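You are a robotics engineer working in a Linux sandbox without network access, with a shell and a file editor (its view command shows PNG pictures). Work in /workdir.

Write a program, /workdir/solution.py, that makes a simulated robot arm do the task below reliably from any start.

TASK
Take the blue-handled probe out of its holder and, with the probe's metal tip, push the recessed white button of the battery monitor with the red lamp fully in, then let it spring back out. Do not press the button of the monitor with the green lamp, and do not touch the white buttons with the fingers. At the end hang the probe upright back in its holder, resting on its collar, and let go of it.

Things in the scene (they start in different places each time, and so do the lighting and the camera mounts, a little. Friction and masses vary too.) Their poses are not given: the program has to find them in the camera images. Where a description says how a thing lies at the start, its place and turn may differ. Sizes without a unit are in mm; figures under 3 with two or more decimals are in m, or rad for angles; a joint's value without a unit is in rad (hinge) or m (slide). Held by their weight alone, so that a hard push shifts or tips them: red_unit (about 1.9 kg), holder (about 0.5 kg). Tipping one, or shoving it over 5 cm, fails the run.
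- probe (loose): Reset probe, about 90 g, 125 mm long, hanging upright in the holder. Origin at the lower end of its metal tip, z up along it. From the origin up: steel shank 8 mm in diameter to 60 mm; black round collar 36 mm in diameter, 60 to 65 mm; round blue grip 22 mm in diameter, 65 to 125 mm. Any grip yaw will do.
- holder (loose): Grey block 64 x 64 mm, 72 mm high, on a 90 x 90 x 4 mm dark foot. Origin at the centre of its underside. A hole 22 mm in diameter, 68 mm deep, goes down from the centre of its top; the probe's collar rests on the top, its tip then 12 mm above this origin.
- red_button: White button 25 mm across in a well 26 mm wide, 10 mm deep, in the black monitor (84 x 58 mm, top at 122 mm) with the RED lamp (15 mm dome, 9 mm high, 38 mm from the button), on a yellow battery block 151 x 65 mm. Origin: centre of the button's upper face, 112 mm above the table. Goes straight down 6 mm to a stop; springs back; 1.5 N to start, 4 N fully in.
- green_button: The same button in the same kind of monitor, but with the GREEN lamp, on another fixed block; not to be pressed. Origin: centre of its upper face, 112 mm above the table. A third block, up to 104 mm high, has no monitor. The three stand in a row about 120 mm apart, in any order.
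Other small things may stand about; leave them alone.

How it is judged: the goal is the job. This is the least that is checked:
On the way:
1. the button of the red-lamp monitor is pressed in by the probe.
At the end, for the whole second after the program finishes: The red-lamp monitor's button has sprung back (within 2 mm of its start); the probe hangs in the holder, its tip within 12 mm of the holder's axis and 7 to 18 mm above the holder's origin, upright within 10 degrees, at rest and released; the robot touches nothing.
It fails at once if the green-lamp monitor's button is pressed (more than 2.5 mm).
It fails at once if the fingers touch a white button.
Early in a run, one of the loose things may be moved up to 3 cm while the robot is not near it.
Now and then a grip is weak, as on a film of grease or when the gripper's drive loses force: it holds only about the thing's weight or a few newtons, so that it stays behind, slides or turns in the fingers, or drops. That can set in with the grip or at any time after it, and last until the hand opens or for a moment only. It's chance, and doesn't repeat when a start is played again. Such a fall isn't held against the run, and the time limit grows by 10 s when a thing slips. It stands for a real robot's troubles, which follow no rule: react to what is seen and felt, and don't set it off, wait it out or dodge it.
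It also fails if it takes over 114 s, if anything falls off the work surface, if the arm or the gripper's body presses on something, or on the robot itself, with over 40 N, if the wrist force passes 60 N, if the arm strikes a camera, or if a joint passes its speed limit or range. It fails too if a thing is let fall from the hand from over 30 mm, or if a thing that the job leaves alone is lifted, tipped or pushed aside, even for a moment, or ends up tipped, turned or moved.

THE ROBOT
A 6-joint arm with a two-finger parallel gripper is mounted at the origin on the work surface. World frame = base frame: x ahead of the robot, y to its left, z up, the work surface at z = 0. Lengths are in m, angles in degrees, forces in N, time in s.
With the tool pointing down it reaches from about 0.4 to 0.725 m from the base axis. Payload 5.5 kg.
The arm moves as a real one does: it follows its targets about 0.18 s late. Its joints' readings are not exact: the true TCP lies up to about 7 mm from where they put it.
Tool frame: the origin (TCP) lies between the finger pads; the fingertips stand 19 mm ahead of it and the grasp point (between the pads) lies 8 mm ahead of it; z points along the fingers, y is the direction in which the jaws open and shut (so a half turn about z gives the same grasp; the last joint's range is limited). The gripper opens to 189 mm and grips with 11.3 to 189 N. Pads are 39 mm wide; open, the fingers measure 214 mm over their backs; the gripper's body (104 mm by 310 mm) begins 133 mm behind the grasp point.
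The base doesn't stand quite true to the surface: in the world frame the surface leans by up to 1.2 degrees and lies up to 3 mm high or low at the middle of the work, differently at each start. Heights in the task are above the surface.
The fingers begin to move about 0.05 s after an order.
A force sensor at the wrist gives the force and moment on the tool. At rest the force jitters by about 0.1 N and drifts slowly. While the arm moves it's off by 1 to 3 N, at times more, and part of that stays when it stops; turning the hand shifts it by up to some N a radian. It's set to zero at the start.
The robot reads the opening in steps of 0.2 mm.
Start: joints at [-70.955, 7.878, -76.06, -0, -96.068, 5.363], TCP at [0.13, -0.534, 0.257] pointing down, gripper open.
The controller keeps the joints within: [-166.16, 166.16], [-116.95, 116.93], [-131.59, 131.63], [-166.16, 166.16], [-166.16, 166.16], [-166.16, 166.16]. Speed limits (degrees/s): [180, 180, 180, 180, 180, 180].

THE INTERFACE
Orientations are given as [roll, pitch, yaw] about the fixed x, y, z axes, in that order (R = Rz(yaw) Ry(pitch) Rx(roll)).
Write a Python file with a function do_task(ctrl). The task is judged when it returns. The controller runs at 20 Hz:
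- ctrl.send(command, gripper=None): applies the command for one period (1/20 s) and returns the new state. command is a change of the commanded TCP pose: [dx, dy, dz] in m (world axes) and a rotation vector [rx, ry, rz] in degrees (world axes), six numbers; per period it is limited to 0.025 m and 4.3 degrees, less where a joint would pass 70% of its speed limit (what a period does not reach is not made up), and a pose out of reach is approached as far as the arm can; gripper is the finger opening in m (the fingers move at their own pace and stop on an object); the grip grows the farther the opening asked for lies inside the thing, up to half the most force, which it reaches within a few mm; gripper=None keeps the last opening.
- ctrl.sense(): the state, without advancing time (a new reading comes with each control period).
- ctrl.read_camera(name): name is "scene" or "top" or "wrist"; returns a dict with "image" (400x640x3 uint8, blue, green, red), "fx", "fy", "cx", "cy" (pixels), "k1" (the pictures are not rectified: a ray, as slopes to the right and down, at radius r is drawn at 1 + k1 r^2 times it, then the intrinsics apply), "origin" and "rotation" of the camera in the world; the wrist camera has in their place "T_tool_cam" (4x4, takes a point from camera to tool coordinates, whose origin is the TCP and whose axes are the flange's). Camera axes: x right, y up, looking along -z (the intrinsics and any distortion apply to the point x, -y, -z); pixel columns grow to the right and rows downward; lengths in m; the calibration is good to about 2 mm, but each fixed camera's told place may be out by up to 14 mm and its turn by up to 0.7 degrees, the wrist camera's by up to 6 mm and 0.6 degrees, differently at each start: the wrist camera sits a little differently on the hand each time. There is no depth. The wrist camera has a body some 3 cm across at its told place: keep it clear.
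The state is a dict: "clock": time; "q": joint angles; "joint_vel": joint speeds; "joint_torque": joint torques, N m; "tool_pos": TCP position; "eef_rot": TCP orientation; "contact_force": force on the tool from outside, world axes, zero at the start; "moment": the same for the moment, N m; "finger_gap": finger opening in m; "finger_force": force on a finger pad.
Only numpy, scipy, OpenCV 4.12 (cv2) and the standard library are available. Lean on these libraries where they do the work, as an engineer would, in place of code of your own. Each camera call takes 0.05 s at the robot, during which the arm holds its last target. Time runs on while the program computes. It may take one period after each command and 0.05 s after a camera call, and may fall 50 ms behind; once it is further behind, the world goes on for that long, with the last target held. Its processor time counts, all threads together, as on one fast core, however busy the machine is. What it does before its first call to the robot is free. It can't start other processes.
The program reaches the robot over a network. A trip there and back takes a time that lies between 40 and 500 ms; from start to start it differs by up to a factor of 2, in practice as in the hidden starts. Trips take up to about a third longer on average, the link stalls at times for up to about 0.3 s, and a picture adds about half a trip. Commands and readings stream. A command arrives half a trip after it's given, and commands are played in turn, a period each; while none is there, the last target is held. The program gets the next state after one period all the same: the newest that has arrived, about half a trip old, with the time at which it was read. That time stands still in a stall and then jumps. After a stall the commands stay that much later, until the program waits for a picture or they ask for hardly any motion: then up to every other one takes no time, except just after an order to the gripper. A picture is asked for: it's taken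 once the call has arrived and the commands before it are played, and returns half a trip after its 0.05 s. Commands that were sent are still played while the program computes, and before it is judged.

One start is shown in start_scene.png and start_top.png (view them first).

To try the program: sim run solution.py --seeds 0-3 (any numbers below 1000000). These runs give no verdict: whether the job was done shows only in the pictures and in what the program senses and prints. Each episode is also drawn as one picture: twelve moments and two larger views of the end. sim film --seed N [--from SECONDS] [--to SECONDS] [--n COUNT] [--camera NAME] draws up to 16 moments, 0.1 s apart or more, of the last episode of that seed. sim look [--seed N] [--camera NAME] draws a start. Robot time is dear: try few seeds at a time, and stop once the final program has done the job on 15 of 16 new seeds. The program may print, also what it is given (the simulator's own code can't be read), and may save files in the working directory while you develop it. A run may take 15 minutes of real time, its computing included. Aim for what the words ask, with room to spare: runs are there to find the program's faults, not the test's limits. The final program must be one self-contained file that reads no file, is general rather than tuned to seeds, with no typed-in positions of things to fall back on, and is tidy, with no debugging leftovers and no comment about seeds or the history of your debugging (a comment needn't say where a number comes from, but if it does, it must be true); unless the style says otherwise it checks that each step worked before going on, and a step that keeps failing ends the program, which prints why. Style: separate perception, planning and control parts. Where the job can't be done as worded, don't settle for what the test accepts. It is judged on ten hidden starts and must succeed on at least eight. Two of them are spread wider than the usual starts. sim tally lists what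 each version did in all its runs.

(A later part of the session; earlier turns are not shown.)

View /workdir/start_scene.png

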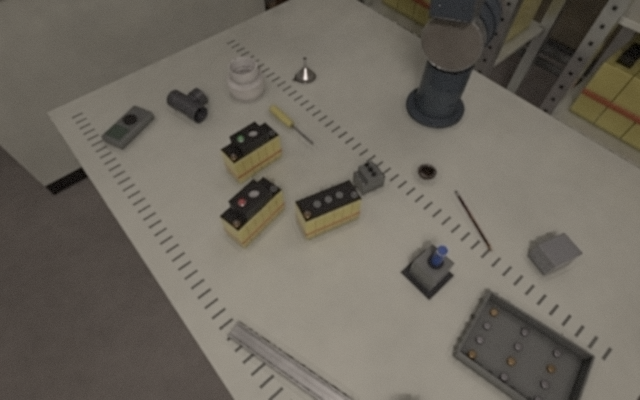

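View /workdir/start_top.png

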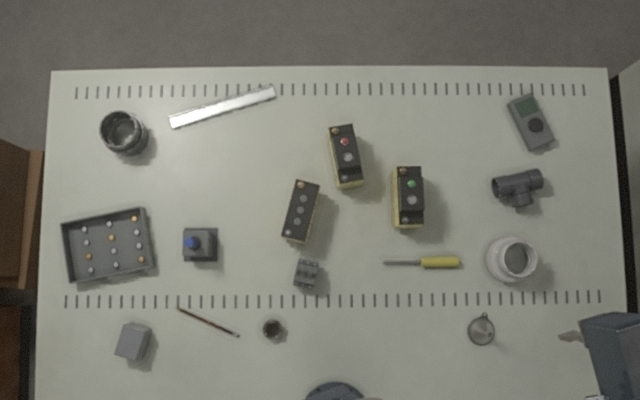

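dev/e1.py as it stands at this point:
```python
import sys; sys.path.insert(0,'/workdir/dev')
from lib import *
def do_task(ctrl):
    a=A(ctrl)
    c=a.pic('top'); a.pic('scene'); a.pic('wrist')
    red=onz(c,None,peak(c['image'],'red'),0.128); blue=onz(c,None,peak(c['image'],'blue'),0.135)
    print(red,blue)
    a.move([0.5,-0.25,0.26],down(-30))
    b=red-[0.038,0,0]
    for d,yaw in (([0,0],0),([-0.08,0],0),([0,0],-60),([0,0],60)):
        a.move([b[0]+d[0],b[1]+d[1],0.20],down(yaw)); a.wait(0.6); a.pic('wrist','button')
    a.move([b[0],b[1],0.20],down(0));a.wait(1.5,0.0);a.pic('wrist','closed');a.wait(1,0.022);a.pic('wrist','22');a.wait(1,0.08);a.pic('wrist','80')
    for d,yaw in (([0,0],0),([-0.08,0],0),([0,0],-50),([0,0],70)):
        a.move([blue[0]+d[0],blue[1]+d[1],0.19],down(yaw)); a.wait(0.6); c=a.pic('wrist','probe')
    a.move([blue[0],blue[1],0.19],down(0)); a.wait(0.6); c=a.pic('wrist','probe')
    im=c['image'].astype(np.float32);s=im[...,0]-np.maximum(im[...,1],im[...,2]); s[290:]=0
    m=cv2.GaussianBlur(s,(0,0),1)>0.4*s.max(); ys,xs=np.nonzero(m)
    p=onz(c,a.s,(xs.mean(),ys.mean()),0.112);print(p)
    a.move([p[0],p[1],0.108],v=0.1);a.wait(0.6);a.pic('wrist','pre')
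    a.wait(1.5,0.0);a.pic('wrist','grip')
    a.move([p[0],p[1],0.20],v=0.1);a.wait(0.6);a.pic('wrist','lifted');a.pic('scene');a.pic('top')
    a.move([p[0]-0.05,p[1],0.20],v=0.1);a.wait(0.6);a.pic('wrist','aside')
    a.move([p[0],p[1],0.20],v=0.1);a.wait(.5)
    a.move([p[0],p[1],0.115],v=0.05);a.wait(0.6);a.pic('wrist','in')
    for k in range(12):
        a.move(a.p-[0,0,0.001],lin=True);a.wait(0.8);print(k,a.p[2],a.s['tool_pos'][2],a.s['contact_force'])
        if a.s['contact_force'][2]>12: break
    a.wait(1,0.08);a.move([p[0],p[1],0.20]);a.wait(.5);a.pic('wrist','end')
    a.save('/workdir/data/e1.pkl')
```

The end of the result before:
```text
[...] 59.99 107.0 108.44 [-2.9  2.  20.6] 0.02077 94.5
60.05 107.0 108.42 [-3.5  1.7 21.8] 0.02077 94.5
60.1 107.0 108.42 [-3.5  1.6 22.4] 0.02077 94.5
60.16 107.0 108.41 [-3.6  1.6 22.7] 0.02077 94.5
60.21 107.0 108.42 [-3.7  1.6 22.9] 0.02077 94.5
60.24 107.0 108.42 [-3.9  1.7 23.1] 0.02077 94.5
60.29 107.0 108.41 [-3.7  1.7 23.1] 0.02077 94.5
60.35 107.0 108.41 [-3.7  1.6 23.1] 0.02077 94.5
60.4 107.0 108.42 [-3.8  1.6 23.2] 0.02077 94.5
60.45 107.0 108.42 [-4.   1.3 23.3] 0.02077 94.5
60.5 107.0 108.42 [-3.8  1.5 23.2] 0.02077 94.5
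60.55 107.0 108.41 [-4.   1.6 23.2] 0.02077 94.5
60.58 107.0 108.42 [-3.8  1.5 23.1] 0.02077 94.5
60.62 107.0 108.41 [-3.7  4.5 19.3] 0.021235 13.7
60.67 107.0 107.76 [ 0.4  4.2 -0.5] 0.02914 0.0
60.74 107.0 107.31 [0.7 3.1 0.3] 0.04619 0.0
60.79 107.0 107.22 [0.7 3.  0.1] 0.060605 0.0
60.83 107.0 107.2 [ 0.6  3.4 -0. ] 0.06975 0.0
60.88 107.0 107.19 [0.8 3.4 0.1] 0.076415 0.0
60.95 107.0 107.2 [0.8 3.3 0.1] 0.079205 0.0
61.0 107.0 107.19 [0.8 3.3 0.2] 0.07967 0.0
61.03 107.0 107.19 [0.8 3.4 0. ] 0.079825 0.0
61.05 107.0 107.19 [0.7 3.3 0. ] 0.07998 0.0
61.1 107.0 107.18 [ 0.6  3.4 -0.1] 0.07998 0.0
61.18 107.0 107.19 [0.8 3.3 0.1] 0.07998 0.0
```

```bash
cd /workdir; cat > solution.py <<'E'
"""Press the red-lamp monitor's button with the reset probe, then hang the probe up again.

Perception turns pictures into poses, planning turns poses into hand poses and joint paths,
control plays them and feels for contact, and the job at the end strings them together.
Lengths are in m, angles in rad and forces in N. Poses are 4x4 matrices.
"""
from dataclasses import dataclass

import cv2
import numpy as np
from scipy.ndimage import gaussian_filter1d, map_coordinates
from scipy.optimize import least_squares
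from scipy.spatial.transform import Rotation

# The things. Heights on the probe count from its tip.
COLLAR_BOTTOM, COLLAR_TOP, COLLAR_RADIUS = 0.060, 0.065, 0.018
GRIP_MIDDLE, GRIP_LENGTH = 0.095, 0.060
GRIP_BLUE_RADIUS = 0.0101            # the part of the grip that shows blue, inside its glossy rim
LYING_TILT = np.radians(96.7)        # from upright, when resting on the collar and the grip's end
LYING_GRIP_HEIGHT = 0.0145
HOLDER_TOP, HOLE_RADIUS, HOLDER_RADIUS = 0.072, 0.011, 0.046
MONITOR_TOP, LAMP_MIDDLE, LAMP_TO_BUTTON = 0.122, 0.125, 0.038
WELL_DEPTH, BUTTON_TRAVEL = 0.010, 0.006
BLOCK_HEIGHT = 0.132                 # a battery block with monitor and lamp

# The robot.
PERIOD = 0.05
FINGERTIP, FINGER_HALF_WIDTH, FINGER_THICKNESS = 0.019, 0.0195, 0.014
PAD_HALF_WIDTH, PAD_THICKNESS, PAD_SPAN = 0.0176, 0.0027, (-0.0267, 0.018)   # the red part
WRIST_VISIBLE_ROWS = 290             # the gripper's body fills the picture below this row
JOINT_LIMITS = np.radians([166.16, 116.93, 131.59, 166.16, 166.16, 166.16])
JOINT_AXES = np.array([[0, 0, 1], [0, 1, 0], [0, -1, 0], [0, 0, 1], [0, -1, 0], [0, 0, 1.0]])
LINKS = np.array([[0, 0.01242, 0.29329], [0, 0, 0.37249], [0, 0, 0.49935],
                  [0, -0.0638, 0], [0, 0, 0.45754], [0, 0, 0]])
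FLANGE_TO_TOOL = np.diag([-1.0, -1.0, 1.0])

# How the job is done.
GAP_WIDE, GAP_OPEN, GAP_GRIP, GAP_EMPTY = 0.189, 0.054, 0.016, 0.018
LOOK_HEIGHT = 0.19                   # of the TCP, for close pictures with an empty hand
TURN_HEIGHT = 0.27                   # of the TCP, where the hand may be turned freely
CARRY_HEIGHT = 0.18                  # of the probe's tip: clears the blocks even after a slip
UP = np.array([0.0, 0.0, 1.0])


class StepFailed(Exception):
    """A step did not work; the message says why."""


class ProbeLost(StepFailed):
    """The probe is no longer between the fingers."""


def pose(rotation, position):
    matrix = np.eye(4)
    matrix[:3, :3], matrix[:3, 3] = rotation, position
    return matrix


def pose_from_rpy(rpy, position):
    return pose(Rotation.from_euler("xyz", rpy, degrees=True).as_matrix(), position)


def turn(rotation_vector):
    return cv2.Rodrigues(np.asarray(rotation_vector, float))[0]


def apply(transform, points):
    return np.asarray(points) @ transform[:3, :3].T + transform[:3, 3]


def shifted(transform, offset):
    return pose(transform[:3, :3], transform[:3, 3] + offset)


def at_height(point, height):
    return np.array([point[0], point[1], height])


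def bearing(point):
    return np.arctan2(point[1], point[0])


def probe_pose(middle, axis):
    """Probe frame (origin at the tip, y level, x upward) from its grip's middle and its axis."""
    tilt = np.arccos(np.clip(axis[2], -1, 1))
    rotation = turn(UP * bearing(-axis)) @ turn([0, -tilt, 0])
    return pose(rotation, middle - GRIP_MIDDLE * rotation[:, 2])


def grip_middle(probe):
    return apply(probe, UP * GRIP_MIDDLE)


def tilt_of(probe):
    return np.arccos(np.clip(probe[2, 2], -1, 1))


def probe_in_tool(hold):
    """Probe frame in the tool frame. A hold is (x, z of the grip's middle, angle about y)."""
    rotation = turn([0, hold[2], 0]) @ turn([np.pi, 0, 0])
    return pose(rotation, np.array([hold[0], 0, hold[1]]) - GRIP_MIDDLE * rotation[:, 2])


# ======================================================================================
# Perception
# ======================================================================================

class View:
    """A picture, balanced so that the work surface is 1 in every colour, and its camera."""

    def __init__(self, shot, state):
        self.matrix = np.array([[shot["fx"], 0, shot["cx"]], [0, shot["fy"], shot["cy"]], [0, 0, 1]])
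        self.k1 = shot["k1"]
        self.gap = state["finger_gap"]
        image = shot["image"].astype(np.float32)
        if "T_tool_cam" in shot:
            self.tool = pose_from_rpy(state["eef_rot"], state["tool_pos"])
            mount, image = np.asarray(shot["T_tool_cam"]), image[:WRIST_VISIBLE_ROWS]
        else:
            self.tool, mount = np.eye(4), pose_from_rpy(shot["rotation"], shot["origin"])
        self.mount = mount @ np.diag([1.0, -1.0, -1.0, 1.0])      # OpenCV's camera axes
        sample = image[::4, ::4].reshape(-1, 3)
        level = sample.sum(axis=1)
        low, high = np.percentile(level, [60, 90])
        self.image = image / sample[(level >= low) & (level <= high)].mean(axis=0)
        self.grey = self.image.mean(axis=2)
        blue, green, red = cv2.split(cv2.GaussianBlur(self.image, (0, 0), 0.7))
        self.blue = blue - (red + green) / 2
        self.red = red - np.maximum(green, blue) - 1.5 * np.maximum(green - blue, 0)   # not orange

    @property
    def camera(self):
        return self.tool @ self.mount

    def project(self, points, camera=None):
        camera = self.camera if camera is None else camera
        local = (np.asarray(points) - camera[:3, 3]) @ camera[:3, :3]
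        slopes = local[..., :2] / np.maximum(local[..., 2:], 1e-3)
        slopes = slopes * (1 + self.k1 * np.minimum((slopes ** 2).sum(-1, keepdims=True), 3))
        return slopes * np.diag(self.matrix)[:2] + self.matrix[:2, 2]

    def on_plane(self, pixel, height):
        """The point at the given height that is seen at the pixel."""
        slopes = cv2.undistortPoints(np.array([[pixel]], float), self.matrix,
                                     np.array([self.k1, 0, 0, 0]))[0, 0]
        ray, origin = self.camera[:3, :3] @ [*slopes, 1], self.camera[:3, 3]
        return origin + ray * (height - origin[2]) / ray[2]

    def sample(self, field, points):
        pixels = self.project(points)
        return map_coordinates(field, [pixels[..., 1], pixels[..., 0]], order=1, mode="nearest")


def level_grid(centre, along, across, yaw=0.0):
    """Points of a level grid about a centre, indexed [along, across]."""
    a, b = np.meshgrid(along, across, indexing="ij")
    return centre + np.stack([a, b, 0 * a], axis=-1) @ turn(UP * yaw).T


def circle(radius, count=32):
    angles = np.linspace(0, 2 * np.pi, count, endpoint=False)
    return radius * np.c_[np.cos(angles), np.sin(angles), 0 * angles]


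GRIP_SHAPE = np.vstack([circle(GRIP_BLUE_RADIUS) + UP * (GRIP_MIDDLE + end * GRIP_LENGTH / 2)
                        for end in (-1, 1)])


@dataclass
class Blob:
    centre: np.ndarray
    hull: np.ndarray
    area: int
    peak: float
    mass: float      # colour above the least that counts as a peak, summed


def find_blobs(field, edge, peak, min_area=12):
    """Regions where a colour field passes `edge` and somewhere `peak`, strongest first."""
    _, labels, stats, centres = cv2.connectedComponentsWithStats((field > edge).astype(np.uint8))
    blobs = []
    for label in np.unique(labels[field > peak]):
        left, top, width, height, area = stats[label]
        if area >= min_area:
            box = np.s_[top:top + height, left:left + width]
            inside = labels[box] == label
            hull = cv2.convexHull(cv2.findNonZero(inside.astype(np.uint8)))[:, 0] + [left, top]
            values = field[box][inside]
            blobs.append(Blob(centres[label], hull.astype(float), area, values.max(),
                              np.maximum(values - peak, 0).sum()))
    return sorted(blobs, key=lambda blob: -blob.mass)


def blob_near(blobs, pixel, radius):
    return next((blob for blob in blobs if np.linalg.norm(blob.centre - pixel) < radius), None)


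def hull_of(pixels):
    return pixels[cv2.convexHull(pixels.astype(np.float32), returnPoints=False)[:, 0]]


def snap_to_edge(field, pixels, count=64):
    """Points round the pixels' hull, each moved to where the field falls most, and those falls."""
    ring = hull_of(pixels)
    ring = np.vstack([ring, ring[:1]])
    length = np.r_[0, np.cumsum(np.linalg.norm(np.diff(ring, axis=0), axis=1))]
    stations = np.linspace(0, length[-1], count, endpoint=False)
    points = np.column_stack([np.interp(stations, length, ring[:, i]) for i in (0, 1)])
    tangents = gaussian_filter1d(points, 1.0, axis=0, order=1, mode="wrap")
    normals = tangents[:, ::-1] * [1, -1] / (np.linalg.norm(tangents, axis=1, keepdims=True) + 1e-9)
    offsets = np.linspace(-4, 4, 33)
    lines = points[:, None] + normals[:, None] * offsets[:, None]
    profiles = map_coordinates(field, [lines[..., 1], lines[..., 0]], order=1, mode="nearest")
    falls = np.maximum(-np.gradient(profiles, offsets, axis=1), 1e-5).astype(float)
    shifts = (falls ** 4 @ offsets) / (falls ** 4).sum(axis=1)
    return points + normals * shifts[:, None], falls.max(axis=1)


def distance_to_hull(points, pixels):
    """Signed distance of each point from the hull of the pixels, positive outside."""
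    hull = hull_of(pixels)
    edges = np.roll(hull, -1, axis=0) - hull
    normals = edges[:, ::-1] * [1, -1] / (np.linalg.norm(edges, axis=1, keepdims=True) + 1e-12)
    return (points @ normals.T - (hull * normals).sum(axis=1)).max(axis=1)


def fit_outlines(fields, hulls, draw, prior, spread):
    """Fit parameters so that convex shapes cover coloured regions.

    draw(parameters) gives each shape's corners in pixels and hulls are the regions as first
    found. Returns the parameters and the share of the worst outline that the picture bears out.
    """
    prior, spread, steps = np.asarray(prior, float), np.asarray(spread), np.zeros(len(prior))

    def residuals(steps):
        shapes = draw(prior + steps * spread)
        gaps = np.concatenate([distance_to_hull(points[falls > 0.008], shape)
                               for (points, falls), shape in zip(edges, shapes)])
        softened = gaps / (1 + (gaps / 0.6) ** 2) ** 0.25         # stray edges count less
        return np.r_[0.7 * softened, steps]

    for _ in range(3):
        edges = [snap_to_edge(field, hull) for field, hull in zip(fields, hulls)]
        steps = least_squares(residuals, steps, method="lm", xtol=1e-4, ftol=1e-4, max_nfev=200).x
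        hulls = draw(prior + steps * spread)
    support = min(np.mean((falls > 0.008) & (abs(distance_to_hull(points, hull)) < 1.5))
                  for (points, falls), hull in zip(edges, hulls))
    return prior + steps * spread, support


def triangulate(views, pixels, guess, height_spread=1.0):
    """The point seen at the pixels, and its worst error in them."""
    def residuals(point):
        errors = [view.project(point) - pixel for view, pixel in zip(views, pixels)]
        return np.r_[np.ravel(errors), 0.5 * (point[2] - guess[2]) / height_spread]

    fit = least_squares(residuals, guess, x_scale=0.01)
    return fit.x, abs(fit.fun[:-1]).max()


def sight(views, colour, height):
    """Rough place of the strongest small patch of a colour in reach; views that agree add up."""
    sightings = [(view, view.on_plane(blob.centre, height), blob.peak) for view in views
                 for blob in find_blobs(getattr(view, colour), 0.09, 0.14)[:8] if blob.area < 2500]
    sightings = [s for s in sightings if 0.25 < np.hypot(*s[1][:2]) < 0.9 and s[1][0] > 0]

    def score(sighting):
        view, point, peak = sighting
        agreeing = [s[2] for s in sightings
                    if s[0] is not view and np.linalg.norm(s[1] - point) < 0.06]
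        return peak + 0.9 * max(agreeing, default=0)

    return max(sightings, key=score)[1] if sightings else None


def calibrate_wrist(views):
    """The wrist camera's true pose on the hand, from the outlines of the open fingers' pads."""
    told = views[0].mount

    def mount(error):
        return pose(turn(error[3:]) @ told[:3, :3], told[:3, 3] + error[:3])

    pads, hulls = [], []
    for view in views:
        blobs = find_blobs(view.red, 0.06, 0.08, min_area=300)
        for side in (-1, 1):
            corners = np.array([[x, side * (view.gap / 2 + y), z] for y in (0, PAD_THICKNESS)
                                for x in (-PAD_HALF_WIDTH, PAD_HALF_WIDTH) for z in PAD_SPAN])
            blob = blob_near(blobs, view.project(corners, told).mean(axis=0), 25)
            if blob:
                pads.append((view, corners, side))
                hulls.append(blob.hull)
    if len({side for _, _, side in pads}) < 2:
        raise StepFailed("the wrist camera does not see both finger pads")
    error, support = fit_outlines(
        [view.red for view, _, _ in pads], hulls,
        lambda error: [view.project(corners, mount(error)) for view, corners, _ in pads],
        np.zeros(6), [0.003] * 3 + [0.004] * 3)
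    if support < 0.4:
        raise StepFailed("the finger pads' outlines do not fit the wrist camera's calibration")
    return mount(error)


def locate_lamp(views, guess, height_spread):
    """Middle of the red lamp near the guess."""
    pixels = []
    for view in views:
        round_blobs = [blob for blob in find_blobs(view.red, 0.16, 0.25, min_area=40)
                       if blob.area < 350 and max(np.ptp(blob.hull, axis=0)) < 24]
        blob = blob_near(round_blobs, view.project(guess), 70)
        if blob is None:
            raise StepFailed("the wrist camera does not see the red lamp")
        edge, _ = snap_to_edge(view.red, blob.hull)
        pixels.append(cv2.fitEllipse(edge.astype(np.float32))[0])
    lamp, error = triangulate(views, pixels, guess, height_spread)
    if error > 2 or abs(lamp[2] - LAMP_MIDDLE) > 0.022:
        raise StepFailed("the pictures of the red lamp disagree")
    return lamp


def locate_well(views, lamp):
    """Middle of the well's mouth: the white disc beside the lamp, on the monitor's long axis."""
    foot = lamp + UP * (MONITOR_TOP - LAMP_MIDDLE)
    disc = np.vstack([circle(0.003, 6), circle(0.006, 12), circle(0.009, 18)])
    surround = np.vstack([circle(0.016), circle(0.019)])

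    def well_at(yaw):
        return foot + turn(UP * yaw)[:, 0] * LAMP_TO_BUTTON

    def whiteness(yaw):
        return np.mean([view.sample(view.grey, well_at(yaw) + disc).mean()
                        - np.percentile(view.sample(view.grey, well_at(yaw) + surround), 80)
                        for view in views])

    def sharpness(yaw):
        along, across = np.arange(-0.012, 0.056, 0.002), np.arange(0.022, 0.036, 0.0005)
        return sum((np.diff(view.sample(view.grey, level_grid(foot, along, side * across, yaw))
                            .mean(axis=0)) ** 2).sum() for view in views for side in (-1, 1))

    rough = max(np.radians(np.arange(0, 360, 3)), key=whiteness)
    if whiteness(rough) < 0.03:
        raise StepFailed("no white button shows beside the red lamp")
    return well_at(max(rough + np.radians(np.arange(-7, 7.1, 0.5)), key=sharpness))


def locate_hole(views, guess, search):
    """Middle of the holder's mouth: a dark disc within `search` of the guess."""
    step, half = 0.0005, 34
    template = np.ones((2 * half + 1,) * 2, np.float32)
    cv2.circle(template, (half, half), round(HOLE_RADIUS / step), 0, -1)
    span = np.arange(-round(search / step) - half, round(search / step) + half + 1) * step
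    grid = level_grid(guess, span, span)
    pixels = []
    for view in views:
        match = cv2.matchTemplate(view.sample(view.grey, grid), template, cv2.TM_CCOEFF_NORMED)
        _, best, _, (column, row) = cv2.minMaxLoc(match)
        if best < 0.5:
            raise StepFailed("the wrist camera does not see the holder's hole")
        pixels.append(view.project(grid[row + half, column + half]))
    return triangulate(views, pixels, guess, 0.005)[0]


def grip_blobs(view):
    return find_blobs(view.blue, 0.07, 0.12, min_area=120)


def fit_probe(views, blobs, start, place_spread, tilt_spread):
    """Refine a probe pose against the blue grip's outlines; returns it and its support."""
    def probe(change):
        return probe_pose(grip_middle(start) + change[:3],
                          start[:3, :3] @ turn([*change[3:], 0])[:, 2])

    def draw(change):
        shape = apply(probe(change), GRIP_SHAPE)
        return [view.project(shape) for view in views]

    change, support = fit_outlines([view.blue for view in views], [blob.hull for blob in blobs],
                                   draw, np.zeros(5), [*place_spread, *tilt_spread])
    return probe(change), support


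def locate_hanging_probe(view, hole):
    """The probe's pose if one picture shows it upright and resting in the hole, else None."""
    seated = probe_pose(hole + UP * (GRIP_MIDDLE - COLLAR_BOTTOM), UP)
    blob = blob_near(grip_blobs(view), view.project(grip_middle(seated)), 25)
    if blob is None:
        return None
    probe, support = fit_probe([view], [blob], seated, [0.01, 0.01, 0.0001], [0.05, 0.05])
    resting = tilt_of(probe) < np.radians(5) and np.hypot(*(probe[:2, 3] - hole[:2])) < 0.011
    return probe if resting and support > 0.7 else None


def locate_probe(views, guess):
    """The probe's pose, however it lies, from two or more wrist pictures."""
    blobs = [blob_near(grip_blobs(view), view.project(guess), 130) for view in views]
    if not all(blobs):
        raise StepFailed("the wrist camera does not see the probe's grip")
    middle, _ = triangulate(views, [blob.centre for blob in blobs], guess)
    ends = [views[0].on_plane(pixel, middle[2]) for pixel in blobs[0].hull]
    lengthwise = np.linalg.svd(ends - np.mean(ends, axis=0))[2][0]
    fits = [fit_probe(views, blobs, probe_pose(middle, UP * np.cos(tilt) + lengthwise * np.sin(tilt)),
                      [0.02] * 3, [0.5] * 2) for tilt in np.radians([0, 50, 90, 130])]
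    probe, support = max(fits, key=lambda fit: fit[1])
    if support < 0.6:
        raise StepFailed("the pictures of the probe disagree")
    middle, axis = grip_middle(probe), probe[:3, 2] * np.sign(probe[2, 2])

    def collar_brightness(candidate):
        rim = apply(candidate, circle(COLLAR_RADIUS - 0.003) + UP * (COLLAR_BOTTOM + COLLAR_TOP) / 2)
        return np.mean([view.sample(view.grey, rim) for view in views])

    if axis[2] > np.cos(np.radians(60)):
        return probe_pose(middle, axis)
    return min(probe_pose(middle, axis), probe_pose(middle, -axis), key=collar_brightness)


def recheck_probe(view, probe):
    """The pose of a probe that was seen before, as one more picture shows it."""
    blob = blob_near(grip_blobs(view), view.project(grip_middle(probe)), 25)
    if blob:
        seen, support = fit_probe([view], [blob], probe, [0.004, 0.004, 0.001], [0.05, 0.002])
        if support > 0.6:
            return seen
    raise StepFailed("the probe is not where it was seen to lie")


def measure_hold(view, hold, spread):
    """How the probe sits between the fingers, given a guess and how far off that may be."""
    def draw(hold):
        return [view.project(apply(probe_in_tool(hold), GRIP_SHAPE), view.mount)]

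    blob = blob_near(grip_blobs(view), draw(hold)[0].mean(axis=0), 60)
    fits = [fit_outlines([view.blue], hulls, draw, hold, spread)
            for hulls in ([draw(hold), [blob.hull]] if blob else [])]
    measured, support = max(fits, key=lambda fit: fit[1], default=(None, 0))
    if support < 0.5:
        raise StepFailed("the wrist camera does not see the probe's grip between the fingers")
    return measured


def hold_shift(view, before, after):
    """How many pixels the grip's ends lie apart in two holds."""
    ends = np.outer([GRIP_MIDDLE - GRIP_LENGTH / 2, GRIP_MIDDLE + GRIP_LENGTH / 2], UP)
    first, second = (view.project(apply(probe_in_tool(hold), ends), view.mount)
                     for hold in (before, after))
    return np.linalg.norm(first - second, axis=1).max()


class HeightMap:
    """Heights of the tall things: the battery blocks' dark tops, seen from above, and the holder."""
    STEP, HALF = 0.005, 70

    def __init__(self, top_view, lamp_seen, lamp):
        span = np.arange(-self.HALF, self.HALF + 1) * self.STEP
        grey = top_view.sample(top_view.grey, level_grid(at_height(lamp_seen, 0.11), span, span))
        dark = cv2.morphologyEx((grey < 0.6).astype(np.uint8), cv2.MORPH_CLOSE, np.ones((6, 6)))
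        disc = cv2.getStructuringElement(cv2.MORPH_ELLIPSE, (11, 11))
        self.blocks = cv2.dilate(cv2.morphologyEx(dark, cv2.MORPH_OPEN, disc), np.ones((3, 3)))
        self.corner = lamp[:2] + span[0]

    def clearance(self, points, hole):
        """Least height of the points above any tall thing beneath them."""
        cells = ((points[:, :2] - self.corner) / self.STEP).T
        heights = BLOCK_HEIGHT * map_coordinates(self.blocks, cells, order=0).astype(float)
        heights[np.linalg.norm(points[:, :2] - hole[:2], axis=1) < HOLDER_RADIUS] = hole[2]
        return np.min((points[:, 2] - heights)[heights > 0], initial=1.0)


# ======================================================================================
# Planning
# ======================================================================================

def forward_kinematics(joints):
    rotation, position = np.eye(3), np.zeros(3)
    for axis, angle, link in zip(JOINT_AXES, joints, LINKS):
        rotation = rotation @ turn(axis * angle)
        position = position + rotation @ link
    return pose(rotation @ FLANGE_TO_TOOL, position)


def inverse_kinematics(tool):
    """Elbow-up joint angles for a tool pose, clear of limits and singularities, or None."""
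    upper, fore = LINKS[1, 2], LINKS[2, 2]
    wrist = tool[:3, 3] - LINKS[4, 2] * tool[:3, 2] - LINKS[0, 2] * UP
    reach, distance = np.hypot(*wrist[:2]), np.linalg.norm(wrist)
    if reach < 0.15 or distance > upper + fore:
        return None
    elbow = np.arccos(np.clip((distance ** 2 - upper ** 2 - fore ** 2) / (2 * upper * fore), -1, 1))
    base = bearing(wrist) - (LINKS[0, 1] + LINKS[3, 1]) / reach
    shoulder = (np.arctan2(reach, wrist[2])
                - np.arctan2(fore * np.sin(elbow), upper + fore * np.cos(elbow)))
    forearm = turn(UP * base) @ turn([0, shoulder + elbow, 0])
    roll, bend, spin = Rotation.from_matrix(forearm.T @ tool[:3, :3] @ FLANGE_TO_TOOL).as_euler("ZYZ")
    fit = least_squares(lambda joints: (forward_kinematics(joints) - tool)[:3].ravel(),
                        [base, shoulder, -elbow, roll, -bend, spin], method="lm", max_nfev=100)
    joints = fit.x
    usable = (fit.cost < 1e-10 and np.all(abs(joints) < JOINT_LIMITS - np.radians(4))
              and joints[2] < np.radians(-12) and np.radians(20) < -joints[4] < np.radians(135))
    return joints if usable else None


def reachable(*tools):
    return all(inverse_kinematics(tool) is not None for tool in tools)


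def plan_move(start, goal, speed):
    """One tool pose per period: the TCP goes straight while the hand turns as the joints allow."""
    first, last = inverse_kinematics(start), inverse_kinematics(goal)
    if first is None or last is None:
        raise StepFailed(f"the hand cannot reach {np.round(goal[:3, 3], 3)} as needed")
    line = goal[:3, 3] - start[:3, 3]
    length = np.linalg.norm(line)
    knots = np.linspace(0, 1, 2 + int(length / 0.02 + abs(last - first).max() / 0.15))
    path = np.array([first + (last - first) * knot for knot in knots])
    straight = [inverse_kinematics(pose(forward_kinematics(joints)[:3, :3], start[:3, 3] + line * knot))
                for joints, knot in zip(path, knots)]
    if all(joints is not None for joints in straight):
        path = np.array(straight)
    turns = Rotation.from_matrix([forward_kinematics(joints)[:3, :3] for joints in path])
    turn_rate = (turns[1:] * turns[:-1].inv()).magnitude().max() / knots[1]
    joint_rate = abs(np.diff(path, axis=0)).max() / knots[1]
    duration = max(1.5 * length / speed, np.sqrt(6 * length / 1.2), 0.2,
                   1.5 * turn_rate / np.radians(75), 1.5 * joint_rate / np.radians(100))
    time = np.linspace(0, 1, int(np.ceil(duration / PERIOD)) + 1)[1:]
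    progress = time ** 2 * (3 - 2 * time)
    return [forward_kinematics(joints) for joints in
            np.column_stack([np.interp(progress, knots, column) for column in path.T])]


def look_pose(target, back, aside):
    """Hand pointing down near a target, drawn back toward the base so the fingers don't hide it."""
    rotation = turn(UP * bearing(target)) @ turn([np.pi, 0, 0])
    return pose(rotation, at_height(target, LOOK_HEIGHT) + rotation @ [-back, aside, 0])


def carry_pose(tip, yaw, hold):
    """Tool pose that holds the probe upright with its tip at a point."""
    return pose(turn(UP * yaw), tip) @ np.linalg.inv(probe_in_tool(hold))


def highest_carry_pose(place, yaw, hold):
    """Carry pose over a place, lowered a little where the arm's reach calls for it."""
    tools = [carry_pose(at_height(place, CARRY_HEIGHT - drop), yaw, hold) for drop in (0, 0.015, 0.03)]
    return next((tool for tool in tools if reachable(tool)), tools[0])


def planned_hold(angle):
    """The hold with the fingers at an angle to the probe, clear of its collar and what it lies on."""
    slant = abs(angle)
    height = COLLAR_TOP + 0.008 + FINGER_HALF_WIDTH * np.sin(slant)
    offset = (FINGER_HALF_WIDTH * np.cos(slant) - 0.0095) * min(1, slant / np.radians(45))
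    axes = probe_in_tool([0, 0, angle])[:3, :3]
    middle = UP * FINGERTIP - axes @ [np.sign(angle) * offset, 0, height - GRIP_MIDDLE]
    return np.array([middle[0], middle[2], angle])


def box_points(xs, ys, zs):
    return np.stack(np.meshgrid(xs, ys, zs), axis=-1).reshape(-1, 3)


FINGER_POINTS = box_points([-FINGER_HALF_WIDTH, 0, FINGER_HALF_WIDTH],
                           np.array([-1, 1]) * (GAP_OPEN / 2 + FINGER_THICKNESS),
                           np.linspace(-0.125, FINGERTIP, 10))
BODY_POINTS = np.vstack([
    box_points([-0.052, 0, 0.052], np.linspace(-0.155, 0.155, 17), np.linspace(-0.21, -0.125, 4)),
    box_points([0.07, 0.11], [-0.045, 0], [-0.25, -0.205]),                     # the camera
    box_points([-0.06, 0.06], [-0.06, 0.06], np.linspace(-0.5, -0.25, 6))])     # the wrist


def lowness(tool):
    """How far the hand's body dips into the height at which small things may stand about."""
    return max(0.0, 0.105 - apply(tool, BODY_POINTS)[:, 2].min())


def plan_upright_grasp(probe):
    """Tool pose and hold for taking the hanging probe from above."""
    hold = planned_hold(0.0)
    return carry_pose(grip_middle(probe) - UP * GRIP_MIDDLE, bearing(probe[:3, 3]), hold), hold


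def plan_fallen_grasp(probe, heights, hole):
    """Tool pose and hold for a fallen probe.

    The hand leans toward the grip's end, so that the turn which stands the probe up is shared
    between picking it up and hanging it. The camera is best on the tip's side (angles above 0).
    """
    on_a_thing = grip_middle(probe)[2] > 0.06
    options = []
    for lean in np.radians(np.arange(10, 50, 5)):
        slant = max(tilt_of(probe) - lean, 0.01)
        for angle, roll, penalty in ((slant, 0, 0), (-slant, np.pi, 0.03)):
            hold = planned_hold(angle)
            tool = probe @ pose(turn(UP * roll), np.zeros(3)) @ np.linalg.inv(probe_in_tool(hold))
            points = BODY_POINTS if on_a_thing else np.vstack([BODY_POINTS, FINGER_POINTS])
            if slant < np.radians(80) and heights.clearance(apply(tool, points), hole) > 0.008:
                hung = carry_pose(hole - UP * COLLAR_BOTTOM, 0, hold)
                options.append((lowness(tool) + lowness(hung) + penalty, tool, hold))
    for _, tool, hold in sorted(options, key=lambda option: option[0]):
        if reachable(tool, pose(tool[:3, :3], at_height(tool[:3, 3], TURN_HEIGHT))):
            return tool, hold
    raise StepFailed("the fallen probe lies where the hand cannot safely take it")


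def plan_hole_views(hole, yaw, hold, camera):
    """Carry poses from which the wrist camera sees the hole: two if it sees it at a slant."""
    sides = (0.0,) if abs(hold[2]) < np.radians(20) else (-0.05, 0.05)
    for shift in np.arange(-0.03, 0.3, 0.03):
        tools = [highest_carry_pose(hole + turn(UP * yaw) @ [shift if hold[2] > -0.35 else -shift, side, 0],
                                    yaw, hold) for side in sides]
        if all(35 < camera.project(hole, tool @ camera.mount)[1] < 185 for tool in tools):
            return tools
    raise StepFailed("there is no way to see the holder's hole past the probe")


def plan_hang(hole, hold, heights, camera, joints):
    """The yaw at which to hang the probe up, and the poses from which to look at the hole first."""
    if abs(hold[2]) < np.radians(20):
        return bearing(hole), plan_hole_views(hole, bearing(hole), hold, camera)
    options = []
    for yaw in np.radians(np.arange(0, 360, 15)):
        tool = carry_pose(hole - UP * COLLAR_BOTTOM, yaw, hold)
        seated = inverse_kinematics(tool)
        if seated is not None:
            room = heights.clearance(apply(tool, BODY_POINTS), hole)
            if room > 0.008:
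                options.append((abs(seated - joints).max() + 50 * max(0, 0.04 - room), yaw))
    for _, yaw in sorted(options):
        looks = plan_hole_views(hole, yaw, hold, camera)
        if reachable(*looks, carry_pose(at_height(hole, CARRY_HEIGHT), yaw, hold)):
            return yaw, looks
    raise StepFailed("the probe cannot be brought upright over its holder in this hold")


# ======================================================================================
# Control
# ======================================================================================

class Arm:
    """Streams tool poses to the robot and watches the grip and the wrist force meanwhile."""
    STIFFNESS = 22e3        # N/m, against a rigid stop below the hand, at STIFFNESS_REACH
    STIFFNESS_REACH = 0.64
    BUMP = 15.0             # a change of force that ends a free move

    def __init__(self, ctrl):
        self.ctrl = ctrl
        self.state = ctrl.sense()
        self.target = self.measured
        self.holding = False
        self.sag = 0.0
        self.rest_force = np.zeros(3)

    @property
    def measured(self):
        return pose_from_rpy(self.state["eef_rot"], self.state["tool_pos"])

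    @property
    def height(self):
        """The target height that matches where the TCP was last read to be."""
        return self.state["tool_pos"][2] - self.sag

    @property
    def push(self):
        """Upward force on the tool since the arm last settled in the open."""
        return self.state["contact_force"][2] - self.rest_force[2]

    def step(self, tool, gap=None):
        rotation = Rotation.from_matrix(tool[:3, :3] @ self.target[:3, :3].T).as_rotvec(degrees=True)
        self.state = self.ctrl.send(np.r_[tool[:3, 3] - self.target[:3, 3], rotation], gripper=gap)
        self.target = tool
        if self.holding and self.state["finger_gap"] < GAP_EMPTY:
            self.holding = False
            raise ProbeLost("the probe slipped out of the fingers")

    def wait(self, duration, until=lambda: False):
        for _ in range(round(duration / PERIOD)):
            if until():
                return True
            self.step(self.target)
        return until()

    def move(self, goal, speed=0.35, gap=None):
        start = self.target
        force = self.state["contact_force"]
        for tool in plan_move(start, goal, speed):
            self.step(tool, gap)
            gap = None
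            if np.linalg.norm(self.state["contact_force"]) > np.linalg.norm(force) + self.BUMP:
                self.back_off(start)
                raise StepFailed("the hand ran into something")

    def back_off(self, start):
        """Return quickly to a little before the place at which a move met something."""
        way_back = start[:3, 3] - self.state["tool_pos"]
        clear = self.state["tool_pos"] + way_back * min(1, 0.01 / (np.linalg.norm(way_back) + 1e-6))
        for share in 1 / np.arange(4, 0, -1):
            self.step(shifted(self.target, (clear - self.target[:3, 3]) * share))

    def move_to_height(self, height, speed=0.2):
        self.move(shifted(self.target, UP * (height - self.target[2, 3])), speed)

    def rise_to(self, height):
        if self.target[2, 3] < height - 0.002:
            self.move_to_height(height)

    def settle(self):
        """Wait for the arm to stand still, then note its sag and the force sensor's offset."""
        states = {}

        def still():
            states[self.state["clock"]] = self.state
            places = np.array([state["tool_pos"] for state in list(states.values())[-4:]])
            return (len(places) == 4 and np.ptp(places, axis=0).max() < 0.00015
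                    and np.linalg.norm(places[-1] - self.target[:3, 3]) < 0.0015)

        self.wait(0.25)
        if not self.wait(2.5, still):
            self.target = self.measured
            raise StepFailed("the arm did not get to where it was sent")
        self.sag = self.state["tool_pos"][2] - self.target[2, 3]
        self.rest_force = np.mean([state["contact_force"] for state in list(states.values())[-4:]], axis=0)

    def feel_down(self, lowest, stop_force, max_force):
        """Go down until the push passes stop_force (returns the height) or to `lowest` (None).

        The target never leads the last reading by more than the arm's give at max_force, so a
        rigid stop is met with about that force at most, however late the readings come.
        """
        reach = min(np.hypot(*self.target[:2, 3]) / self.STIFFNESS_REACH, 1)
        lead = max_force * reach ** 2 / self.STIFFNESS
        for _ in range(round(20 / PERIOD)):
            if self.push > stop_force:
                return self.height
            if self.height < lowest + 0.0003:
                return None
            wanted = max(self.height - lead, lowest - 0.0003)
            self.step(shifted(self.target, UP * np.clip(wanted - self.target[2, 3], -0.0005, 0)))
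        raise StepFailed("the arm made no headway while feeling its way down")

    def close(self):
        for gap in np.linspace(self.state["finger_gap"], GAP_GRIP, 9)[1:]:
            self.step(self.target, gap)

    def release(self):
        self.holding = False
        self.step(self.target, GAP_OPEN)
        if not self.wait(2.5, lambda: self.state["finger_gap"] > GAP_OPEN - 0.01):
            raise StepFailed("the fingers did not open")

    def picture(self, camera):
        """A view with the state it was taken in; for the wrist camera the arm rests first."""
        for _ in range(3):
            if camera == "wrist":
                self.wait(0.4)
            shot = self.ctrl.read_camera(camera)
            self.state = self.ctrl.sense()
            if camera != "wrist" or abs(np.asarray(self.state["joint_vel"])).max() < 1.5:
                break
        return View(shot, self.state)


# ======================================================================================
# The job
# ======================================================================================

class Job:
    SURE_HOLD = (0.003, 0.0002, 0.03)     # spreads of a hold that is known from the grasp
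    FREE_HOLD = (0.01, 0.02, 0.3)         # and of one that may have slipped
    MAX_GRASPS = 6

    def __init__(self, ctrl):
        self.arm = Arm(ctrl)
        self.home = self.arm.target
        self.camera = None        # a wrist view that carries the calibrated mount
        self.heights = None
        self.lamp = self.well = self.hole = self.probe_guess = None
        self.hold = self.hold_as_seen = None
        self.hold_is_sure = False
        self.pressed = False

    def say(self, message):
        print(f"[{self.arm.state['clock']:5.1f} s] {message}")

    def retry(self, step, attempts):
        for attempt in range(attempts):
            try:
                return step()
            except StepFailed as failure:
                if isinstance(failure, ProbeLost) or attempt == attempts - 1:
                    raise
                self.say(f"{failure}; trying again")

    def look(self, tool=None, gap=None):
        if tool is not None:
            self.arm.move(tool, gap=gap)
        view = self.arm.picture("wrist")
        if self.camera:
            view.mount = self.camera.mount
        return view

    def run(self):
        self.retry(self.survey, 3)
        for _ in range(self.MAX_GRASPS):
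            probe, hanging = self.retry(self.inspect_probe, 3)
            if hanging and self.pressed:
                self.say("done: the button was pressed and the probe hangs in its holder")
                return
            try:
                self.grasp(probe, hanging)
                if hanging:
                    self.try_press()
                self.retry(self.hang, 3)
            except StepFailed as failure:
                if self.arm.holding:
                    raise
                self.say(failure)
                self.arm.release()
                self.arm.rise_to(LOOK_HEIGHT)
                self.probe_guess = None
        raise StepFailed(f"the job is not done after {self.MAX_GRASPS} grasps")

    def survey(self):
        """Find the lamp and the probe roughly, then calibrate and find the button from close by."""
        self.arm.move(self.home, gap=GAP_WIDE)
        fixed = [self.arm.picture("top"), self.arm.picture("scene")]
        lamp_seen = sight(fixed, "red", LAMP_MIDDLE)
        self.probe_guess = sight(fixed, "blue", HOLDER_TOP + COLLAR_BOTTOM - 0.015)
        if lamp_seen is None:
            raise StepFailed("the fixed cameras do not see the red lamp")
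        views = [self.look(look_pose(lamp_seen, 0.09, aside)) for aside in (0.08, -0.04)]
        mount = calibrate_wrist(views)
        for view in views:
            view.mount = mount
        self.camera = views[0]
        self.lamp = locate_lamp(views, lamp_seen, 1.0)
        self.well = locate_well(views, self.lamp)
        self.heights = HeightMap(fixed[0], sight(fixed[:1], "red", LAMP_MIDDLE), self.lamp)
        self.say(f"red button's well at {np.round(self.well, 4)}")

    def search_probe(self):
        """Rough place of a probe that has got away, from whichever camera sees it."""
        for camera in ("wrist", "scene", "top"):
            place = sight([self.look() if camera == "wrist" else self.arm.picture(camera)], "blue", 0.04)
            if place is not None:
                return place
        self.arm.rise_to(TURN_HEIGHT)
        self.arm.move(self.home)
        place = sight([self.arm.picture("top"), self.arm.picture("scene")], "blue", 0.04)
        if place is None:
            raise StepFailed("no camera sees the probe")
        return place

    def inspect_probe(self):
        """The probe's pose, seen from close by, and whether it hangs in the holder."""
        guess = self.search_probe() if self.probe_guess is None else self.probe_guess
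        self.probe_guess = None
        if self.arm.target[2, 2] > -0.9:
            self.arm.rise_to(TURN_HEIGHT)
        views = [self.look(look_pose(guess, 0.025, 0.07), GAP_OPEN)]
        probe = None if self.hole is None else locate_hanging_probe(views[0], self.hole)
        if probe is not None:
            return probe, True
        views.append(self.look(look_pose(guess, 0.025, -0.03)))
        probe = locate_probe(views, guess)
        mouth = grip_middle(probe) - UP * (GRIP_MIDDLE - COLLAR_BOTTOM)
        hanging = tilt_of(probe) < np.radians(8) and (
            abs(mouth[2] - HOLDER_TOP) < 0.02 if self.hole is None
            else abs(mouth[2] - self.hole[2]) < 0.006)
        if hanging:
            self.hole = mouth
        elif self.hole is None:
            raise StepFailed("the probe does not hang in its holder")
        elif (abs(tilt_of(probe) - LYING_TILT) < np.radians(10)
              and abs(grip_middle(probe)[2] - self.hole[2] + HOLDER_TOP - LYING_GRIP_HEIGHT) < 0.015):
            level = probe[:2, 2] / np.linalg.norm(probe[:2, 2])
            probe = probe_pose(grip_middle(probe), np.r_[level * np.sin(LYING_TILT), np.cos(LYING_TILT)])
        self.say(f"probe's grip at {np.round(grip_middle(probe), 4)}, "
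                 f"{np.degrees(tilt_of(probe)):.0f} degrees from upright")
        return probe, hanging

    def grasp(self, probe, hanging):
        """Take the probe and lift it to carrying height."""
        arm = self.arm
        if hanging:
            tool, hold = plan_upright_grasp(probe)
            arm.move(shifted(tool, UP * 0.07))
            arm.move(tool, speed=0.12)
            arm.wait(0.2)
        else:
            hold = self.reach_fallen_probe(probe)
        arm.close()
        view = self.look()
        if not arm.wait(1.0, lambda: arm.state["finger_gap"] < 0.025) or view.gap < GAP_EMPTY:
            raise ProbeLost("the fingers did not close on the probe's grip")
        self.hold = measure_hold(view, hold, self.SURE_HOLD)
        self.hold_as_seen = measure_hold(view, self.hold, self.FREE_HOLD)
        self.hold_is_sure = hanging
        arm.holding = True
        self.say(f"holding the probe, {np.degrees(self.hold[2]):.0f} degrees to the fingers")
        if hanging:
            lifted = highest_carry_pose(probe[:3, 3], bearing(probe[:3, 3]), hold)
            arm.move_to_height(lifted[2, 3])
        else:
            arm.move_to_height(TURN_HEIGHT)

    def reach_fallen_probe(self, probe):
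        """Bring the open fingers round a fallen probe's grip; returns the hold to expect."""
        arm = self.arm
        tool, _ = plan_fallen_grasp(probe, self.heights, self.hole)
        arm.move(pose(tool[:3, :3], at_height(tool[:3, 3], TURN_HEIGHT - 0.03)))
        probe = recheck_probe(self.look(shifted(tool, UP * 0.06)), probe)
        tool, hold = plan_fallen_grasp(probe, self.heights, self.hole)
        arm.move(shifted(tool, UP * 0.035), speed=0.1)
        arm.move(shifted(tool, UP * 0.003), speed=0.08)
        arm.settle()
        floor = arm.feel_down(tool[2, 3] - 0.008, 3.0, 28.0)
        if floor is not None:
            arm.move_to_height(floor + 0.003)
        return hold

    def slipped(self, view):
        """Whether the probe has moved in the fingers since the last look; keeps the hold current."""
        if view.gap < GAP_EMPTY:
            self.arm.holding = False
            raise ProbeLost("the probe slipped out of the fingers")
        seen = measure_hold(view, self.hold_as_seen, self.FREE_HOLD)
        if hold_shift(view, self.hold_as_seen, seen) < 1.5:
            return False
        change = seen - self.hold_as_seen
        self.hold, self.hold_as_seen, self.hold_is_sure = self.hold + change, seen, False
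        self.say(f"the probe has moved {1000 * np.hypot(*change[:2]):.0f} mm and "
                 f"{np.degrees(change[2]):.0f} degrees in the fingers")
        return True

    def try_press(self):
        """Press the button; if that fails the probe goes back to its holder for a fresh grasp."""
        try:
            self.press()
        except ProbeLost:
            raise
        except StepFailed as failure:
            self.say(f"{failure}; hanging the probe up to take it afresh")
        tip_height = (self.arm.target @ probe_in_tool(self.hold))[2, 3]
        if tip_height < CARRY_HEIGHT - 0.031:
            place = (self.arm.target @ probe_in_tool(self.hold))[:3, 3]
            self.arm.move_to_height(highest_carry_pose(place, bearing(place), self.hold)[2, 3])

    def check_hold(self, view):
        if self.slipped(view):
            raise StepFailed("the grip is weak")

    def press(self):
        arm = self.arm
        self.check_hold(self.look())
        yaw = bearing(self.well)
        view = self.look(highest_carry_pose(self.well - turn(UP * yaw)[:, 0] * 0.05, yaw, self.hold))
        self.check_hold(view)
        self.lamp = locate_lamp([view], self.lamp, 0.0001)
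        self.well = locate_well([view], self.lamp)

        arm.move(carry_pose(self.well + UP * 0.025, yaw, self.hold), speed=0.15)
        mouth = carry_pose(self.well, yaw, self.hold)[2, 3]
        arm.move_to_height(mouth + 0.004, speed=0.06)
        arm.settle()
        deepest = mouth - WELL_DEPTH - BUTTON_TRAVEL - 0.015     # allows for a slide up to the collar
        touch = arm.feel_down(deepest, 1.0, 40.0)
        if touch is None or (touch > mouth - WELL_DEPTH / 2 and arm.wait(0.8, lambda: arm.push > 7)):
            raise StepFailed("the probe's tip did not find the button")
        arm.move_to_height(min(arm.target[2, 3], touch - BUTTON_TRAVEL + 0.0015))
        stop = arm.feel_down(deepest, 7.0, 16.0)
        if stop is None:
            raise StepFailed("the button's stop was not felt")
        arm.wait(0.2)
        arm.move_to_height(stop + BUTTON_TRAVEL / 2)
        arm.wait(2.0, lambda: arm.height > stop + BUTTON_TRAVEL / 2 - 0.0004)
        arm.wait(0.15)
        if not 0.7 < arm.push < 5.5:
            raise StepFailed("the button did not follow the tip back out")
        self.pressed = True
        self.say(f"pressed: stop {1000 * (touch - stop):.1f} mm below first touch and "
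                 f"{1000 * (mouth - stop):.1f} mm below the well's mouth; springs back with {arm.push:.1f} N")

    def hang(self):
        """Lower the probe into the holder until its collar rests, let go and draw back."""
        arm = self.arm
        yaw, looks = plan_hang(self.hole, self.hold, self.heights, self.camera,
                               inverse_kinematics(arm.target))
        views = [self.look(tool) for tool in looks]
        self.slipped(views[-1])
        hole = locate_hole(views, self.hole, 0.014 if len(views) == 1 else 0.025)
        if len(views) == 1:
            self.hole = hole
        margin = 0.0015 if self.hold_is_sure else 0.006
        above = carry_pose(hole + UP * 0.04, yaw, self.hold)
        if len(views) > 1:
            arm.move(shifted(above, UP * 0.05))
        arm.move(above, speed=0.15)
        mouth = carry_pose(hole, yaw, self.hold)[2, 3]
        arm.move_to_height(mouth + margin + 0.001, speed=0.08)
        arm.settle()
        if arm.feel_down(mouth - margin - 0.001, 3.0, 40.0) is not None:
            arm.move_to_height(looks[-1][2, 3])
            raise StepFailed("the probe's tip missed the holder's hole")
        arm.move_to_height(mouth - COLLAR_BOTTOM + margin, speed=0.08)
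        seat = arm.feel_down(mouth - COLLAR_BOTTOM - margin - 0.001, 3.0, 18.0)
        if seat is not None:
            arm.move_to_height(seat)
        arm.release()
        self.say("let go of the probe in the holder" + (", its collar felt to rest" if seat else ""))
        arm.rise_to(LOOK_HEIGHT)
        self.probe_guess = self.hole + UP * (GRIP_MIDDLE - COLLAR_BOTTOM)


def do_task(ctrl):
    job = Job(ctrl)
    try:
        job.run()
    except StepFailed as failure:
        job.say(f"giving up: {failure}")
E
cat > dev/rec.py <<'E'
"""dev wrapper: runs solution.py and records states and pictures"""
import sys,pickle,time,os,traceback,glob,numpy as np
sys.path.insert(0,'/workdir')
import solution
class Rec:
    def __init__(s,c): s.c=c;s.log=[];s.pics=[];s.job=None
    def sense(s): return s.c.sense()
    def send(s,cmd,gripper=None):
        st=s.c.send(cmd,gripper=gripper);s.log.append((s.job.arm.target[:3,3]+np.array(cmd[:3]),gripper,st));return st
    def read_camera(s,n):
        c=s.c.read_camera(n);st=s.c.sense();s.pics.append(('%.1f'%st['clock'],n,c,st));return c
def do_task(ctrl,cls=Rec):
    r=cls(ctrl);job=solution.Job(r);r.job=job
    try: job.run()
    except solution.StepFailed as f: job.say(f'giving up: {f}')
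    except Exception: traceback.print_exc(file=sys.stdout)
    n='/workdir/data/r%d.pkl'%(int(time.time()*10)%10**6)
    pickle.dump((r.log,r.pics,None if job.camera is None else job.camera.mount),open(n,'wb'));print(n)
E
cat > dev/t1.py <<'E'
import sys,pickle,time;sys.path.insert(0,'/workdir')
from solution import *
log,pics=pickle.load(open('/workdir/data/e1.pkl','rb'))
V=[View(p[2],p[3]) for p in pics]
def T(n,f):
    t=time.process_time();r=f();print(n,'%.2fs'%(time.process_time()-t),np.round(r,4) if r is not None else r);return r
ls=T('red',lambda:sight(V[:2],'red',.125));T('blue',lambda:sight(V[:2],'blue',.117))
m=T('cal',lambda:calibrate_wrist([V[3],V[4]]))
for v in V[2:18]+V[20:]: v.mount=m
l=T('lamp',lambda:locate_lamp([V[3],V[4]],ls,1))
for i in (3,4,5,6): T('well',lambda:locate_well([V[i]],l))
p=T('probe',lambda:locate_probe([V[12],V[13]],np.array([.54,.35,.11])))
h=grip_middle(p)-UP*.035
for i in (17,20): T('hole',lambda:locate_hole([V[i]],h,.014))
for i in (10,14,22): T('hang',lambda:locate_hanging_probe(V[i],h))
for i in (16,17,20,21): T('hold',lambda:measure_hold(V[i],[.008,0,0],Job.FREE_HOLD))
T('plan',lambda:len(plan_move(V[2].tool,look_pose(l,.09,.08),.35)))
H=HeightMap(V[0],ls,l);cv2.imwrite('/workdir/data/m.png',cv2.resize(H.blocks[::-1,::-1]*255,None,fx=3,fy=3))
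E
python3 dev/t1.py
```

```text
red 0.01s [ 0.6094 -0.0746  0.125 ]
blue 0.01s [0.5412 0.355  0.117 ]
cal 0.24s [[ 5.000e-04 -9.699e-01 -2.434e-01  9.140e-02]
 [ 1.000e+00 -3.000e-04  3.100e-03 -1.940e-02]
 [-3.100e-03 -2.434e-01  9.699e-01 -2.236e-01]
 [ 0.000e+00  0.000e+00  0.000e+00  1.000e+00]]
lamp 0.02s [ 0.623  -0.0949  0.1292]
well 0.13s [ 0.5856 -0.088   0.1262]
well 0.14s [ 0.5856 -0.088   0.1262]
well 0.14s [ 0.5856 -0.088   0.1262]
well 0.13s [ 0.5856 -0.088   0.1262]
probe 1.39s [[-1.      0.      0.      0.5535]
 [-0.     -1.      0.      0.3378]
 [ 0.      0.      1.      0.0157]
 [ 0.      0.      0.      1.    ]]
hole 0.03s [0.5545 0.3393 0.0757]
hole 0.02s [0.5535 0.3393 0.0757]
hang 0.04s [[-1.      0.      0.      0.5534]
 [-0.     -1.      0.      0.3376]
 [ 0.      0.      1.      0.0157]
 [ 0.      0.      0.      1.    ]]
hang 0.07s [[-1.      0.      0.      0.5534]
 [-0.     -1.      0.      0.3376]
 [ 0.      0.      1.      0.0157]
 [ 0.      0.      0.      1.    ]]
hang 0.07s [[-1.      0.      0.      0.5536]
 [-0.     -1.      0.      0.3383]
 [ 0.      0.      1.      0.0157]
 [ 0.      0.      0.      1.    ]]
hold 0.09s [ 0.011  -0.0031 -0.0227]
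hold 0.08s [ 0.0111 -0.003  -0.019 ]
hold 0.08s [ 0.0111 -0.003  -0.0197]
hold 0.08s [ 0.0112 -0.0033 -0.019 ]
plan 0.77s 47
```

```bash
cd /workdir; python3 - <<'E'
s=open('solution.py').read()
s=s.replace('''    tilt = np.arccos(np.clip(axis[2], -1, 1))
    rotation''','''    tilt = np.arctan2(np.hypot(*axis[:2]), axis[2])
    rotation''')
s=s.replace('''        return probe_pose(grip_middle(start) + change[:3],
                          start[:3, :3] @ turn([*change[3:], 0])[:, 2])
''','''        rotation = start[:3, :3] @ turn([*change[3:], 0])
        return pose(rotation, grip_middle(start) + change[:3] - GRIP_MIDDLE * rotation[:, 2])
''')
s=s.replace('''    return probe(change), support
''','''    fitted = probe(change)
    return probe_pose(grip_middle(fitted), fitted[:3, 2]), support
''')
a=s.index('def inverse_kinematics');b=s.index('def reachable')
s=s[:a]+'''def inverse_kinematics(tool):
    """Elbow-up joint angles for a tool pose, clear of limits and singularities, or None."""
    upper, fore = LINKS[1, 2], LINKS[2, 2]
    wrist = tool[:3, 3] - LINKS[4, 2] * tool[:3, 2] - LINKS[0, 2] * UP
    flange = tool[:3, :3] @ FLANGE_TO_TOOL
    offset = np.zeros(3)
    for _ in range(30):      # closed form but for the wrist's sideways offset, which is iterated
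        point = wrist - offset
        reach = np.sqrt(max(point[:2] @ point[:2] - LINKS[0, 1] ** 2, 0))
        cosine = (reach ** 2 + point[2] ** 2 - upper ** 2 - fore ** 2) / (2 * upper * fore)
        elbow = np.arccos(min(max(cosine, -1), 1))
        base = bearing(point) - np.arctan2(LINKS[0, 1], reach)
        shoulder = (np.arctan2(reach, point[2])
                    - np.arctan2(fore * np.sin(elbow), upper + fore * np.cos(elbow)))
        forearm = turn(UP * base) @ turn([0, shoulder + elbow, 0])
        hand = forearm.T @ flange
        roll = np.arctan2(hand[1, 2], hand[0, 2])
        previous, offset = offset, forearm @ turn(UP * roll) @ LINKS[3]
        if abs(offset - previous).max() < 1e-6:
            break
    else:
        return None
    bend = np.arccos(min(max(hand[2, 2], -1), 1))
    joints = np.array([base, shoulder, -elbow, roll, -bend, np.arctan2(hand[2, 1], -hand[2, 0])])
    usable = (np.all(abs(joints) < JOINT_LIMITS - np.radians(4)) and elbow > np.radians(12)
              and np.radians(20) < bend < np.radians(135))
    return joints if usable else None


'''+s[b:]
s=s.replace('''    fits = [fit_probe(views, blobs, probe_pose(middle, UP * np.cos(tilt) + lengthwise * np.sin(tilt)),
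                      [0.02] * 3, [0.5] * 2) for tilt in np.radians([0, 50, 90, 130])]
    probe, support = max(fits, key=lambda fit: fit[1])
''','''    starts = [probe_pose(middle, UP * np.cos(tilt) + lengthwise * np.sin(tilt))
              for tilt in np.radians(np.arange(0, 180, 10))]

    def misfit(start):
        return sum(abs(distance_to_hull(blob.hull, view.project(apply(start, GRIP_SHAPE)))).mean()
                   for view, blob in zip(views, blobs))

    probe, support = fit_probe(views, blobs, min(starts, key=misfit), [0.02] * 3, [0.5] * 2)
''')
open('solution.py','w').write(s)
E
cat >> dev/t1.py <<'E'
rng=np.random.default_rng(0);bad=0;e=0;n=0
for k in range(2000):
    q=np.radians([rng.uniform(-70,70),rng.uniform(-10,60),rng.uniform(-120,-20),rng.uniform(-120,120),rng.uniform(-130,-25),rng.uniform(-160,160)])
    Tq=forward_kinematics(q);r=inverse_kinematics(Tq)
    if r is None: bad+=1
    else: e=max(e,abs(forward_kinematics(r)-Tq).max());n+=abs(r-q).max()>1e-3
print(bad,e,n)
E
python3 dev/t1.py
```

```text
red 0.01s [ 0.6094 -0.0746  0.125 ]
blue 0.01s [0.5412 0.355  0.117 ]
cal 0.28s [[ 5.000e-04 -9.699e-01 -2.434e-01  9.140e-02]
 [ 1.000e+00 -3.000e-04  3.100e-03 -1.940e-02]
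 [-3.100e-03 -2.434e-01  9.699e-01 -2.236e-01]
 [ 0.000e+00  0.000e+00  0.000e+00  1.000e+00]]
lamp 0.03s [ 0.623  -0.0949  0.1292]
well 0.15s [ 0.5856 -0.088   0.1262]
well 0.15s [ 0.5856 -0.088   0.1262]
well 0.10s [ 0.5856 -0.088   0.1262]
well 0.16s [ 0.5856 -0.088   0.1262]
probe 0.11s [[-0.9532  0.3021  0.0147  0.552 ]
 [-0.302  -0.9533  0.0047  0.3373]
 [ 0.0154  0.      0.9999  0.0158]
 [ 0.      0.      0.      1.    ]]
hole 0.01s [0.5548 0.3397 0.0758]
hole 0.02s [0.5538 0.3392 0.0758]
hang 0.06s [[-0.9315  0.3634  0.0159  0.5517]
 [-0.3634 -0.9316  0.0062  0.337 ]
 [ 0.017   0.      0.9999  0.0158]
 [ 0.      0.      0.      1.    ]]
hang 0.06s [[-0.9276  0.3732  0.0174  0.5515]
 [-0.3732 -0.9277  0.007   0.3368]
 [ 0.0188  0.      0.9998  0.0158]
 [ 0.      0.      0.      1.    ]]
hang 0.03s [[-0.9761  0.2166  0.0146  0.5521]
 [-0.2166 -0.9763  0.0032  0.338 ]
 [ 0.0149  0.      0.9999  0.0158]
 [ 0.      0.      0.      1.    ]]
hold 0.08s [ 0.011  -0.0031 -0.0227]
hold 0.08s [ 0.0111 -0.003  -0.019 ]
hold 0.08s [ 0.0111 -0.003  -0.0197]
hold 0.07s [ 0.0112 -0.0033 -0.019 ]
plan 0.10s 47
0 9.991258155261917e-07 0
```

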